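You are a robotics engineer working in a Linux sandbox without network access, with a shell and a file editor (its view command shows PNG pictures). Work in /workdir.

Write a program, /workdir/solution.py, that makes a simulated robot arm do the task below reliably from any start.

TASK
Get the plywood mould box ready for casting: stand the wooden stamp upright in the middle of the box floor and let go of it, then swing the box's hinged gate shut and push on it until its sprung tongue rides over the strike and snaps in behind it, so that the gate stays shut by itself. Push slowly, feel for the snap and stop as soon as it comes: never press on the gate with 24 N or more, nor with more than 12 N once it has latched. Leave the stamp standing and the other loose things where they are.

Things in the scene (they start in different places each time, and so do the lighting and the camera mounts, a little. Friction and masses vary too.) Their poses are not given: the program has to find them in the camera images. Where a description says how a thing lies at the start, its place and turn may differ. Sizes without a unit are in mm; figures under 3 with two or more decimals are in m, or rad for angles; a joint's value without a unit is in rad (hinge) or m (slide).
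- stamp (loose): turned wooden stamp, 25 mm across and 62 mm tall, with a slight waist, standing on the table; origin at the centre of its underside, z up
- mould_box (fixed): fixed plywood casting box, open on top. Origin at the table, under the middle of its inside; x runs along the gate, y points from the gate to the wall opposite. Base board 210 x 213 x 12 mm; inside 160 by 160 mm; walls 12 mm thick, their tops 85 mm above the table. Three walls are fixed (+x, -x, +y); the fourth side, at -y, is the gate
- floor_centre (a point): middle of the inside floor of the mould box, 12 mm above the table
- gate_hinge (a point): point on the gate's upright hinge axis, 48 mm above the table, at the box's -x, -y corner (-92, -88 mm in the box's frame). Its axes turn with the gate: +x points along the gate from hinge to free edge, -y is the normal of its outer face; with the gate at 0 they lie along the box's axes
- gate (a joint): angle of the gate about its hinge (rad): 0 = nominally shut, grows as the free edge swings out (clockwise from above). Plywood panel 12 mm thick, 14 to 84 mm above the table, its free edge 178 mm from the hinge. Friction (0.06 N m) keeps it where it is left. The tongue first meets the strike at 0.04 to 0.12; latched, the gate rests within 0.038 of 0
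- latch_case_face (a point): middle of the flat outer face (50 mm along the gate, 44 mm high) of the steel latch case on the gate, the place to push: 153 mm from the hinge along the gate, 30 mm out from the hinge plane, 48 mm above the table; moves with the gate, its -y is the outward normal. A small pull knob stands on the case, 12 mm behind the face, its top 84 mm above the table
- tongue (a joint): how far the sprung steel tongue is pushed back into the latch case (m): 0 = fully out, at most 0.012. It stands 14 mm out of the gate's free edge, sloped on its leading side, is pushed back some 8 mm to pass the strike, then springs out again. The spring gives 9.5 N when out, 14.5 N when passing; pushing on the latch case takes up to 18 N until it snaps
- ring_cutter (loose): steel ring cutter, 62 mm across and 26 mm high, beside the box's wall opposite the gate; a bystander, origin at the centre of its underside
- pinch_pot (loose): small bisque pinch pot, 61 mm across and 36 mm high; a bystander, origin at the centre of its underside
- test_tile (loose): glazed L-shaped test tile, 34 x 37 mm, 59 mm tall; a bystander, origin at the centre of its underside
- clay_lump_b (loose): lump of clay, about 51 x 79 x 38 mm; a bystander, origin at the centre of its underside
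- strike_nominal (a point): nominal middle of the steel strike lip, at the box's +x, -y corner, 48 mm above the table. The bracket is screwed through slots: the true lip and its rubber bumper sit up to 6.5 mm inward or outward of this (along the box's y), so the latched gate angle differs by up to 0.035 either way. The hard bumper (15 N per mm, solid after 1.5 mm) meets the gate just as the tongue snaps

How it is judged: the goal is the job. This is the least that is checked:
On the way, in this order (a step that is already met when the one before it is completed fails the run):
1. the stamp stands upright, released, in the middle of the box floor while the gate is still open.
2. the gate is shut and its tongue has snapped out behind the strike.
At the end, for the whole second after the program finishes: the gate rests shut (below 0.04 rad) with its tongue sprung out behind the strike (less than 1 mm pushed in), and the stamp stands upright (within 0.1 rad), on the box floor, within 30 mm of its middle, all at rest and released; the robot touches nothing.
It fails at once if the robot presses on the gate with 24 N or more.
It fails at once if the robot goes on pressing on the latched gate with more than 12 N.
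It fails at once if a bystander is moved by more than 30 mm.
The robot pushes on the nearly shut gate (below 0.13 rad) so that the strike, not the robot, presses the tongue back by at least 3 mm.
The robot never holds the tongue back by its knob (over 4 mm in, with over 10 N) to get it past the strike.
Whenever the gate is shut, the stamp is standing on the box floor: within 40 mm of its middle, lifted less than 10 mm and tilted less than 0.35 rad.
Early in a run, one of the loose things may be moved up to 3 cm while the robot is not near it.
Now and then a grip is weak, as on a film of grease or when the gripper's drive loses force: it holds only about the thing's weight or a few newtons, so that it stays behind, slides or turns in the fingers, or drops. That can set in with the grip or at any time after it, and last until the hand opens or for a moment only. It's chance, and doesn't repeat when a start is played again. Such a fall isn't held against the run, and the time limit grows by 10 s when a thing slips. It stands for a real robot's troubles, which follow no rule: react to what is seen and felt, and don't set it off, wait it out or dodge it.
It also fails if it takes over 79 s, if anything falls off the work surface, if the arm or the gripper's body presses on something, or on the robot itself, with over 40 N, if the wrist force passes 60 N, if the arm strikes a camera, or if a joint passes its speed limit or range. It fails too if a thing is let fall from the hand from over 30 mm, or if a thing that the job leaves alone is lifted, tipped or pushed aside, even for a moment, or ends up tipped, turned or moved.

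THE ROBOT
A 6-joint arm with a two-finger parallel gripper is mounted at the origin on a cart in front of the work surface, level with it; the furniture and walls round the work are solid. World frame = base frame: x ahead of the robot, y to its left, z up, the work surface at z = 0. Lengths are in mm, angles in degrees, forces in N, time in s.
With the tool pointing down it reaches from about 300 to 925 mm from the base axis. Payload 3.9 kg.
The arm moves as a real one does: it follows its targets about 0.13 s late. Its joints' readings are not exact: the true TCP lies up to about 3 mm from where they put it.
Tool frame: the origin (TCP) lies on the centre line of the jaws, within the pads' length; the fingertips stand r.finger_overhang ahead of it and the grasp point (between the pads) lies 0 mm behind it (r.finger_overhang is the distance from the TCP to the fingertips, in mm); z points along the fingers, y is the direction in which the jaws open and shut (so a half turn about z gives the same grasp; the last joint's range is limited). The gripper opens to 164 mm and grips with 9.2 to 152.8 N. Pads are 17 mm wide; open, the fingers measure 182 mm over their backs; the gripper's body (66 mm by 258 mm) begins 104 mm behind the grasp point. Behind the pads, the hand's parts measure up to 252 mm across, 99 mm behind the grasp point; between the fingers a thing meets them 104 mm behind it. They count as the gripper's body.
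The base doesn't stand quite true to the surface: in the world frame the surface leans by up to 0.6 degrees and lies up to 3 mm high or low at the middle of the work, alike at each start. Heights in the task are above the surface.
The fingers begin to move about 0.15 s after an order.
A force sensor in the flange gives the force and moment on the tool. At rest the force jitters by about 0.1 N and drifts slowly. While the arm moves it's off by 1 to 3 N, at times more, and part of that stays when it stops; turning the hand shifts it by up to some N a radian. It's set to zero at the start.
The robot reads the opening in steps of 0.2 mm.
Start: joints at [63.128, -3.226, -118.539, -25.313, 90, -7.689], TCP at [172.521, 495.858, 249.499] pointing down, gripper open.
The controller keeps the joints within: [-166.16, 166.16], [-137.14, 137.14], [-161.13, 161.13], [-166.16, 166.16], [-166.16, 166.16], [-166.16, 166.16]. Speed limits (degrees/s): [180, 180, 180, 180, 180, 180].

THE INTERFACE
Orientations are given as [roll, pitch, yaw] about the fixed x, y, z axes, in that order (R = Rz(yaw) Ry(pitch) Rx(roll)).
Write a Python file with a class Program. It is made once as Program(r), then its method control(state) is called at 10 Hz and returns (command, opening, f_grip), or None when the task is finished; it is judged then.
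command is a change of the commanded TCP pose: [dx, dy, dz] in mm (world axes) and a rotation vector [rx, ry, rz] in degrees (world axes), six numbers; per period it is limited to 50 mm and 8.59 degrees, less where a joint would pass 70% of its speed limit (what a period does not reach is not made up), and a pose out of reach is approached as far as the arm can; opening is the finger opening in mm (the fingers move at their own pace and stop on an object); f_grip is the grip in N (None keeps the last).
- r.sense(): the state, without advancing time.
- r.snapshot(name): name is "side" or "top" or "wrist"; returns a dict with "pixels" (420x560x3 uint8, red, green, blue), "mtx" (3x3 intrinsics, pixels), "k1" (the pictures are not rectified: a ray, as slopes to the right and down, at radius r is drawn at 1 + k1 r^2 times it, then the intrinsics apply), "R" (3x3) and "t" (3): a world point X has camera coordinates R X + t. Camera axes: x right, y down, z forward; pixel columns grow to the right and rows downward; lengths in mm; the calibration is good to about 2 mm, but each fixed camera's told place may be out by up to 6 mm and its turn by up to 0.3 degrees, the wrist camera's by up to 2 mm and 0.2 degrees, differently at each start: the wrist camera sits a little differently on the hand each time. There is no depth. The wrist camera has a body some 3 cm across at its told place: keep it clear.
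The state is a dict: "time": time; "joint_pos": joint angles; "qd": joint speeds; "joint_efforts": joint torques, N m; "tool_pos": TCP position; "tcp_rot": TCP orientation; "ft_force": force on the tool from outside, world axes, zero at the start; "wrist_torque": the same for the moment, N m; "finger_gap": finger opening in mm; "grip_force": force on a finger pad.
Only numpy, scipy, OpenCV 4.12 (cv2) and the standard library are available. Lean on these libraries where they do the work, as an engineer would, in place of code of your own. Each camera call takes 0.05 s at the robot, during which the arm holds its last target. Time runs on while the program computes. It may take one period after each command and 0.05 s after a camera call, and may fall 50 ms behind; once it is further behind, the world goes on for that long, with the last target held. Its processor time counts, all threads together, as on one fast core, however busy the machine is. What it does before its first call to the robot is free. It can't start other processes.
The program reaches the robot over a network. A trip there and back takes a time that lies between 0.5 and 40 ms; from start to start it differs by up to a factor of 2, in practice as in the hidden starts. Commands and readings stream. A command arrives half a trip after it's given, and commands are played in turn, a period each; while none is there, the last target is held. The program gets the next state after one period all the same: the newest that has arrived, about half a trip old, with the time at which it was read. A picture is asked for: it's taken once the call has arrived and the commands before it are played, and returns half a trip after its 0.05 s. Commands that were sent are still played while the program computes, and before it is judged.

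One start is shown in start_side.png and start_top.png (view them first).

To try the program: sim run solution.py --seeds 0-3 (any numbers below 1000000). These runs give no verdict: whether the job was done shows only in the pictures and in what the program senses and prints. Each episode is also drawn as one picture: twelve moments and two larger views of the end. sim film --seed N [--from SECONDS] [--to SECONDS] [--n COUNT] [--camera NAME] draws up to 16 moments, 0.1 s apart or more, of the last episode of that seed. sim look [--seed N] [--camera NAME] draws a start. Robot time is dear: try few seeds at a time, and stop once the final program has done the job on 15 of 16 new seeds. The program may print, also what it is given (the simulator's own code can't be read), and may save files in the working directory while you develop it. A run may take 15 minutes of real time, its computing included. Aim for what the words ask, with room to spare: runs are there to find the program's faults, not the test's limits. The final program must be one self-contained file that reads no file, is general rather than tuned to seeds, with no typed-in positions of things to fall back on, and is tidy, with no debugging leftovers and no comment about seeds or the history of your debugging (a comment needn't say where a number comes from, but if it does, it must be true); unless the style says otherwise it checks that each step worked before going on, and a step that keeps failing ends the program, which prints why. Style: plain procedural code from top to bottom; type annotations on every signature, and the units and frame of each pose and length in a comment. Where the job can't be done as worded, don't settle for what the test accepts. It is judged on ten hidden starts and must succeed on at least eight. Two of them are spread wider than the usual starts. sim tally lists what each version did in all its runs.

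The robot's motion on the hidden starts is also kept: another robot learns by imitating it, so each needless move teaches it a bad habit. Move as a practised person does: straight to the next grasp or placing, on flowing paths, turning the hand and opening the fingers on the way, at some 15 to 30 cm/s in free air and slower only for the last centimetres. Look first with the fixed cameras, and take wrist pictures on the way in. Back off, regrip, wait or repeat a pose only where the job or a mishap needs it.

View /workdir/start_side.png

View /workdir/start_top.png

```bash
cd /workdir; ls -la; sim --help; sim run --help; sim look --help; sim film --help; nproc; python3 -c "import cv2,scipy,numpy;print(cv2.__version__,scipy.__version__,numpy.__version__)"
```

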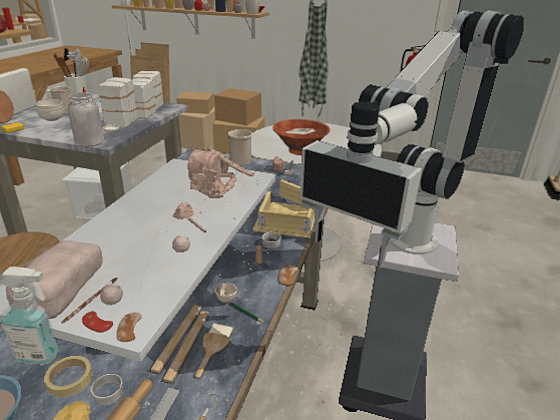

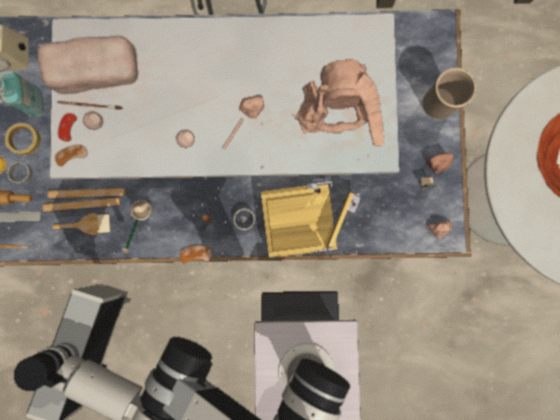

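```text
total 772
drwxr-xr-x  3 agent agent   4096 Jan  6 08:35 .
drwxr-xr-x 23 root  root    4096 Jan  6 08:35 ..
drwxr-xr-x  2 agent agent   4096 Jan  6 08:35 pics
-rw-r--r--  1 agent agent 397731 Jan  1  1970 start_side.png
-rw-r--r--  1 agent agent 373040 Jan  1  1970 start_top.png
usage: sim [-h] {run,look,film,tally} ...

positional arguments:
  {run,look,film,tally}

options:
  -h, --help            show this help message and exit
usage: sim run [-h] [--seeds SEEDS] [--film] program

positional arguments:
  program

options:
  -h, --help     show this help message and exit
  --seeds SEEDS
  --film
usage: sim look [-h] [--seed SEED] [--camera CAMERA]

options:
  -h, --help       show this help message and exit
  --seed SEED
  --camera CAMERA
usage: sim film [-h] [--seed SEED] [--from START] [--to STOP] [--n N]
                [--camera CAMERA]

options:
  -h, --help       show this help message and exit
  --seed SEED
  --from START
  --to STOP
  --n N
  --camera CAMERA
4
4.12.0 1.16.1 2.3.5
```

```bash
cd /workdir; for s in 0 1 2 3; do sim look --seed $s; done; sim look --seed 0 --camera wrist; ls pics; sim tally
```

```text
picture: /workdir/pics/look_1.png
picture: /workdir/pics/look_2.png
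picture: /workdir/pics/look_3.png
picture: /workdir/pics/look_4.png
picture: /workdir/pics/look_5.png
look_1.png
look_2.png
look_3.png
look_4.png
look_5.png
no runs yet
```

View /workdir/pics/look_1.png

View /workdir/pics/look_2.png

View /workdir/pics/look_5.png

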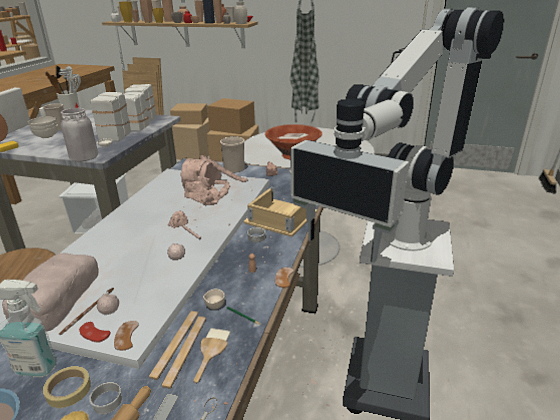

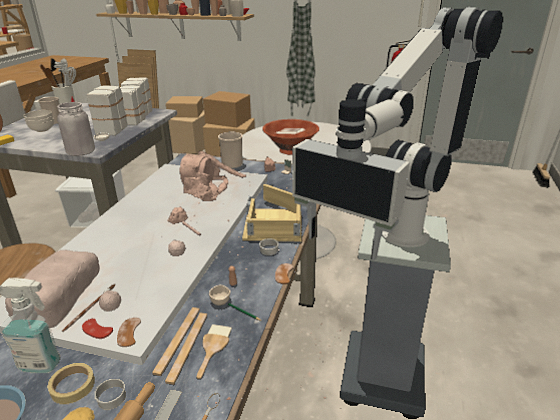

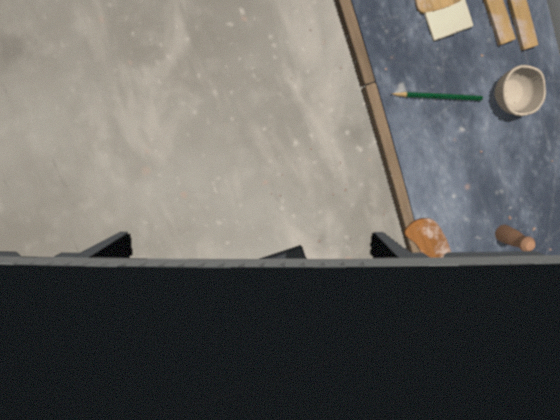

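```bash
cd /workdir; mkdir -p dev data; cat > dev/cap.py <<'E'
import numpy as np, pickle, time, os
class Program:
    def __init__(s,r):
        s.r=r
        print([a for a in dir(r) if not a.startswith('_')], r.finger_overhang)
    def control(s,st):
        d={n:s.r.snapshot(n) for n in ('side','top','wrist')}
        d['state']=st
        k=len(os.listdir('/workdir/data'))
        pickle.dump(d,open('/workdir/data/c%03d_%d.pkl'%(k,os.getpid()),'wb'))
        np.set_printoptions(precision=4,suppress=True)
        print('saved',k,os.getpid(),st)
        for n in ('side','top','wrist'):
            c=d[n]; print(n,c['mtx'],c['k1'],c['R'],-c['R'].T@c['t'])
        return None
E
sim run dev/cap.py --seeds 0-1; ls data pics
```

```text
seed 0: ran (1.49 s)
  peaks (forces smoothed over 0.04 s; joint_speed as a share of its limit): {'wrist_N': 0.03, 'joint_speed': 0.0}
  printed:
    ['PlanningError', 'finger_overhang', 'sense', 'snapshot'] 11.0
    saved 1 948 {'time': 0.0, 'joint_pos': array([  63.1269,   -3.2227, -118.573 ,  -25.2884,   90.0003,   -7.6933]), 'qd': array([ 0.0469, -0.052 , -0.0883, -0.0398, -0.1007, -0.0137]), 'joint_efforts': array([ -0.0094, -31.0773,  29.5896,  -7.8576,  -0.0211,   0.0211]), 'tool_pos': array([172.3572, 495.5039, 249.0545]), 'tcp_rot': array([-179.9914,    0.0613,   70.8202]), 'ft_force': array([0., 0., 0.]), 'wrist_torque': array([-0.0001, -0.0008,  0.0005]), 'grip_force': 0.0, 'finger_gap': 164.052}
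    side [[443.0503   0.     278.9018]
     [  0.     443.0503 207.9324]
     [  0.       0.       1.    ]] 0.011280707516124356 [[-0.9618 -0.2735 -0.0087]
     [-0.1218  0.4565 -0.8814]
     [ 0.245  -0.8467 -0.4723]] [  61.9912 1425.638   842.3288]
    top [[442.0885   0.     285.5796]
     [  0.     442.0885 210.2809]
     [  0.       0.       1.    ]] 0.04019773726996215 [[ 0.0027 -1.      0.0067]
     [-0.9974 -0.0032 -0.0721]
     [ 0.0722 -0.0065 -0.9974]] [ 392.572    60.9213 1373.94  ]
    wrist [[354.5398   0.     280.7406]
     [  0.     354.5398 209.4076]
     [  0.       0.       1.    ]] -0.08654261180190144 [[ 0.9444 -0.3288 -0.0003]
     [-0.322  -0.9251  0.2012]
     [-0.0665 -0.1899 -0.9795]] [216.8624 554.4732 471.1782]
seed 1: ran (1.48 s)
  peaks (forces smoothed over 0.04 s; joint_speed as a share of its limit): {'wrist_N': 0.03, 'joint_speed': 0.0}
  printed:
    ['PlanningError', 'finger_overhang', 'sense', 'snapshot'] 11.0
    saved 0 946 {'time': 0.0, 'joint_pos': array([  63.1289,   -3.2209, -118.5758,  -25.2904,   90.0009,   -7.6881]), 'qd': array([-0.0181, -0.0062, -0.0745, -0.0046,  0.08  ,  0.0683]), 'joint_efforts': array([  0.002 , -31.1463,  29.6156,  -7.8498,   0.037 ,   0.049 ]), 'tool_pos': array([172.3319, 495.5003, 249.0193]), 'tcp_rot': array([-179.9905,    0.0638,   70.817 ]), 'ft_force': array([0., 0., 0.]), 'wrist_torque': array([0.0087, 0.0058, 0.0033]), 'grip_force': 0.0, 'finger_gap': 164.052}
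    side [[443.0503   0.     278.9018]
     [  0.     443.0503 207.9324]
     [  0.       0.       1.    ]] 0.011280707516124356 [[-0.9655 -0.2604 -0.003 ]
     [-0.1237  0.4688 -0.8746]
     [ 0.2292 -0.844  -0.4848]] [  79.635  1430.7472  865.459 ]
    top [[442.0885   0.     285.5796]
     [  0.     442.0885 210.2809]
     [  0.       0.       1.    ]] 0.04019773726996215 [[-0.0193 -0.9998  0.0107]
     [-0.9987  0.0187 -0.0478]
     [ 0.0476 -0.0116 -0.9988]] [ 392.3364   50.2081 1369.5112]
    wrist [[354.5398   0.     280.7406]
     [  0.     354.5398 209.4076]
     [  0.       0.       1.    ]] -0.08654261180190144 [[ 0.9444 -0.3288 -0.0003]
     [-0.322  -0.9251  0.2012]
     [-0.0665 -0.1899 -0.9795]] [216.8618 554.4739 471.1753]
2 run
data:
c000_946.pkl
c001_948.pkl

pics:
look_1.png
look_2.png
look_3.png
look_4.png
look_5.png
```

```bash
cd /workdir; for s in 2 3 4 5 6 7 8 9 10 11 12 13; do sim look --seed $s --camera top; done; 
cat > dev/v.py <<'E'
import pickle,cv2,glob,numpy as np
rows=[]
for f in sorted(glob.glob('data/c00*')):
    d=pickle.load(open(f,'rb'))
    a=cv2.resize(d['top']['pixels'][140:290,150:410],None,fx=4,fy=4,interpolation=cv2.INTER_CUBIC)
    b=cv2.resize(d['side']['pixels'][160:310,190:340],None,fx=4,fy=4,interpolation=cv2.INTER_CUBIC)
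    rows.append(np.hstack([a,b]))
cv2.imwrite('dev/o.png',np.vstack(rows)[...,::-1])
E
python3 dev/v.py
```

View /workdir/dev/o.png

```text
picture: /workdir/pics/look_6.png
picture: /workdir/pics/look_7.png
picture: /workdir/pics/look_8.png
picture: /workdir/pics/look_9.png
picture: /workdir/pics/look_10.png
picture: /workdir/pics/look_11.png
picture: /workdir/pics/look_12.png
picture: /workdir/pics/look_13.png
picture: /workdir/pics/look_14.png
picture: /workdir/pics/look_15.png
picture: /workdir/pics/look_16.png
picture: /workdir/pics/look_17.png
```

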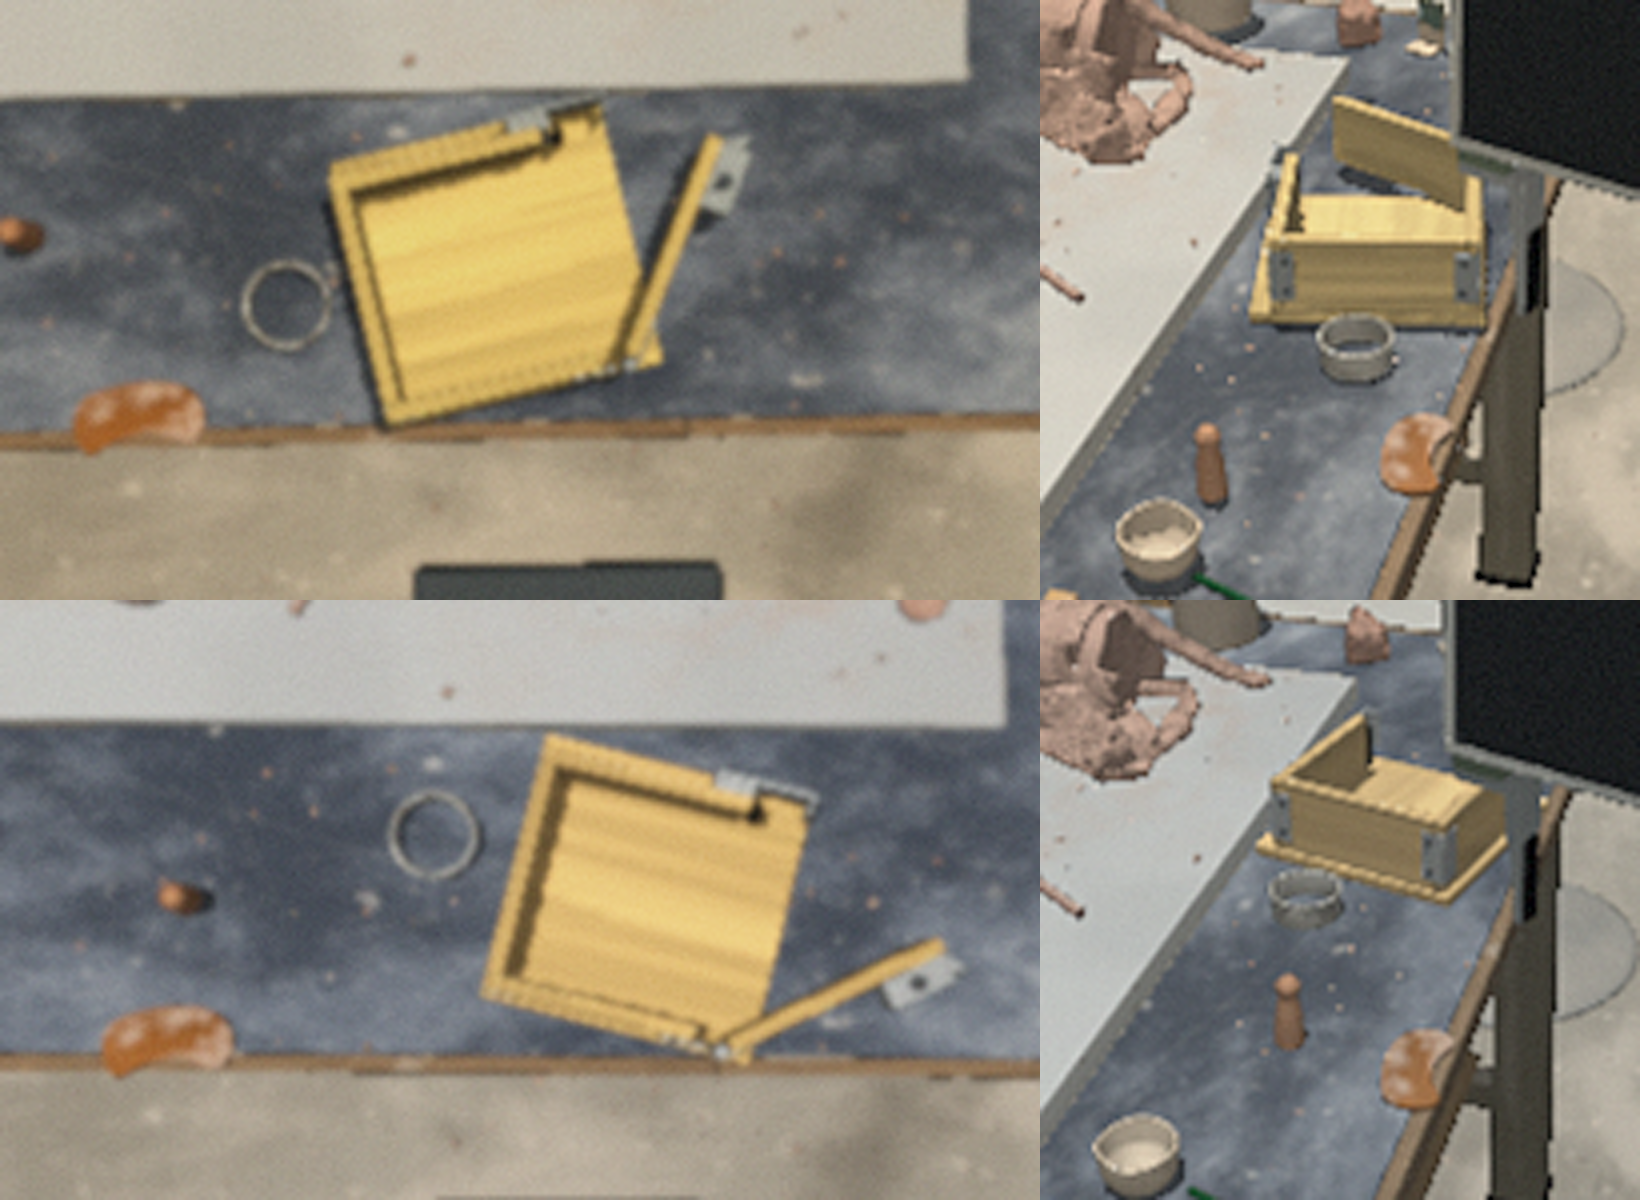

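```bash
cd /workdir; python3 -c "
import cv2,numpy as np
im=[cv2.resize(cv2.imread('pics/look_%d.png'%i)[130:290,90:490],None,fx=1.6,fy=1.6,interpolation=cv2.INTER_CUBIC) for i in range(6,18)]
cv2.imwrite('dev/o.png',np.vstack([np.hstack(im[i:i+3]) for i in range(0,12,3)]))"
```

View /workdir/dev/o.png

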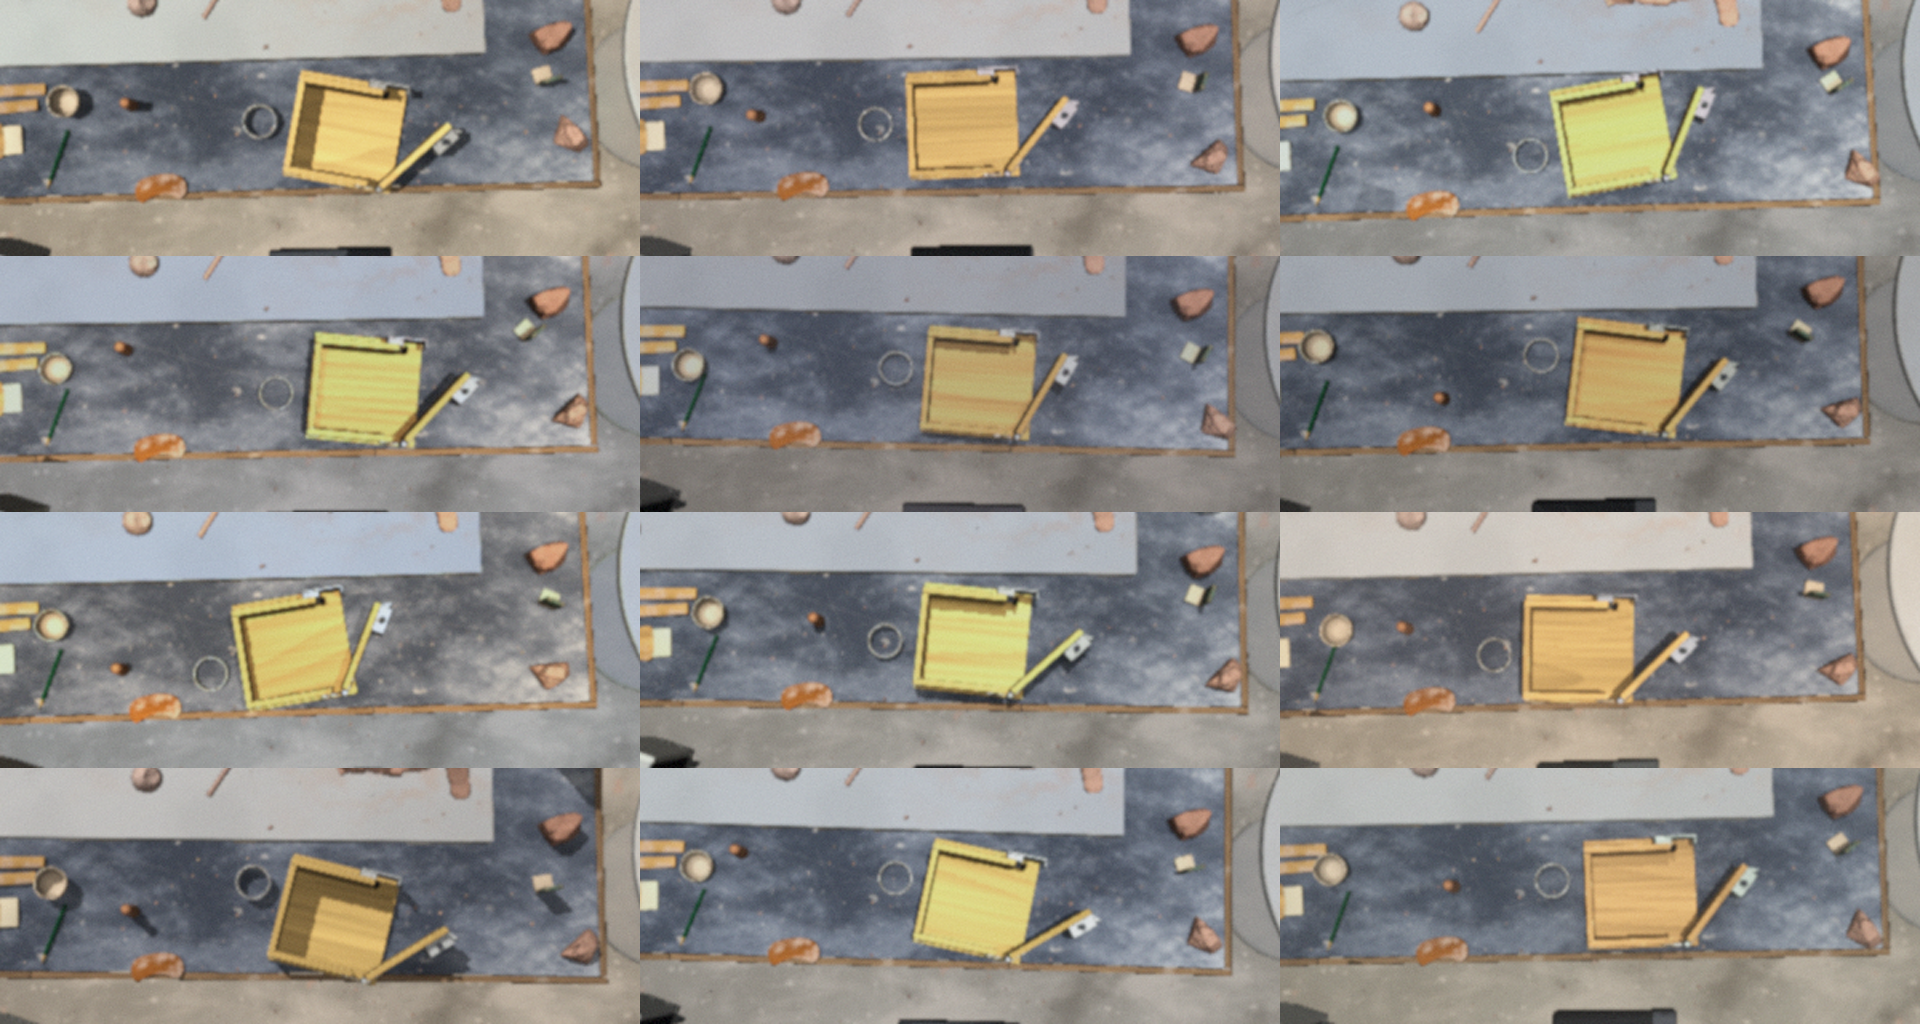

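```bash
cd /workdir; cat > dev/lib.py <<'E'
import numpy as np,cv2,pickle
np.set_printoptions(precision=2,suppress=True,linewidth=160)
def rays(c,uv):
    p=cv2.undistortPoints(np.array(uv,float).reshape(-1,1,2),c['mtx'],np.array([c['k1'],0,0,0.])).reshape(-1,2)
    return -c['R'].T@c['t'], np.c_[p,np.ones(len(p))]@c['R']
def onz(c,uv,z):
    o,d=rays(c,uv); return o+d*((z-o[2])/d[:,2:3])
def proj(c,X):
    P=np.array(X,float).reshape(-1,3)@c['R'].T+c['t']; s=P[:,:2]/P[:,2:]
    s=s*(1+c['k1']*(s**2).sum(1,keepdims=True)); return s*np.diag(c['mtx'])[:2]+c['mtx'][:2,2]
def tri(*a):
    A=np.zeros((3,3));b=np.zeros(3)
    for c,uv in a:
        o,d=rays(c,uv);d=d[0]/np.linalg.norm(d[0]);M=np.eye(3)-np.outer(d,d);A+=M;b+=M@o
    return np.linalg.solve(A,b)
E
python3 -c "
import sys;sys.path.insert(0,'dev')
from lib import *
d=pickle.load(open('data/c001_948.pkl','rb'))
t=d['top'];s=d['side']
T=lambda x,y:(150+x/4-.4,140+(y-600)/4-.4)
S=lambda x,y:(190+(x-1040)/4-.4,160+(y-600)/4-.4)
print('stamp',tri((t,T(170,893)),(s,S(1289,986))))
print('box',onz(t,[T(548,735),T(482,995)],85),onz(t,[T(722,1050),T(940,945),T(918,983)],84))
print('board',tri((t,T(1005,724)),(s,S(1357,680))))
print('armtip',tri((t,T(922,605)),(s,S(1260,678))))
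print('edge',onz(t,[T(400,1060)],0))
cv2.imwrite('dev/o.png',cv2.resize(np.hstack([t['pixels'],s['pixels']]),None,fx=1.7,fy=1.7,interpolation=cv2.INTER_CUBIC)[...,::-1])
"
```

View /workdir/dev/o.png

```text
stamp [474.93 331.28  45.91]
box [[594.71  49.87  85.  ]
 [403.83  97.38  85.  ]] [[ 364.49  -77.11   84.  ]
 [ 441.29 -236.35   84.  ]
 [ 413.57 -219.98   84.  ]]
board [ 612.12 -305.61   14.48]
armtip [ 701.12 -237.32   36.71]
edge [[354.33 162.83   0.  ]]
```

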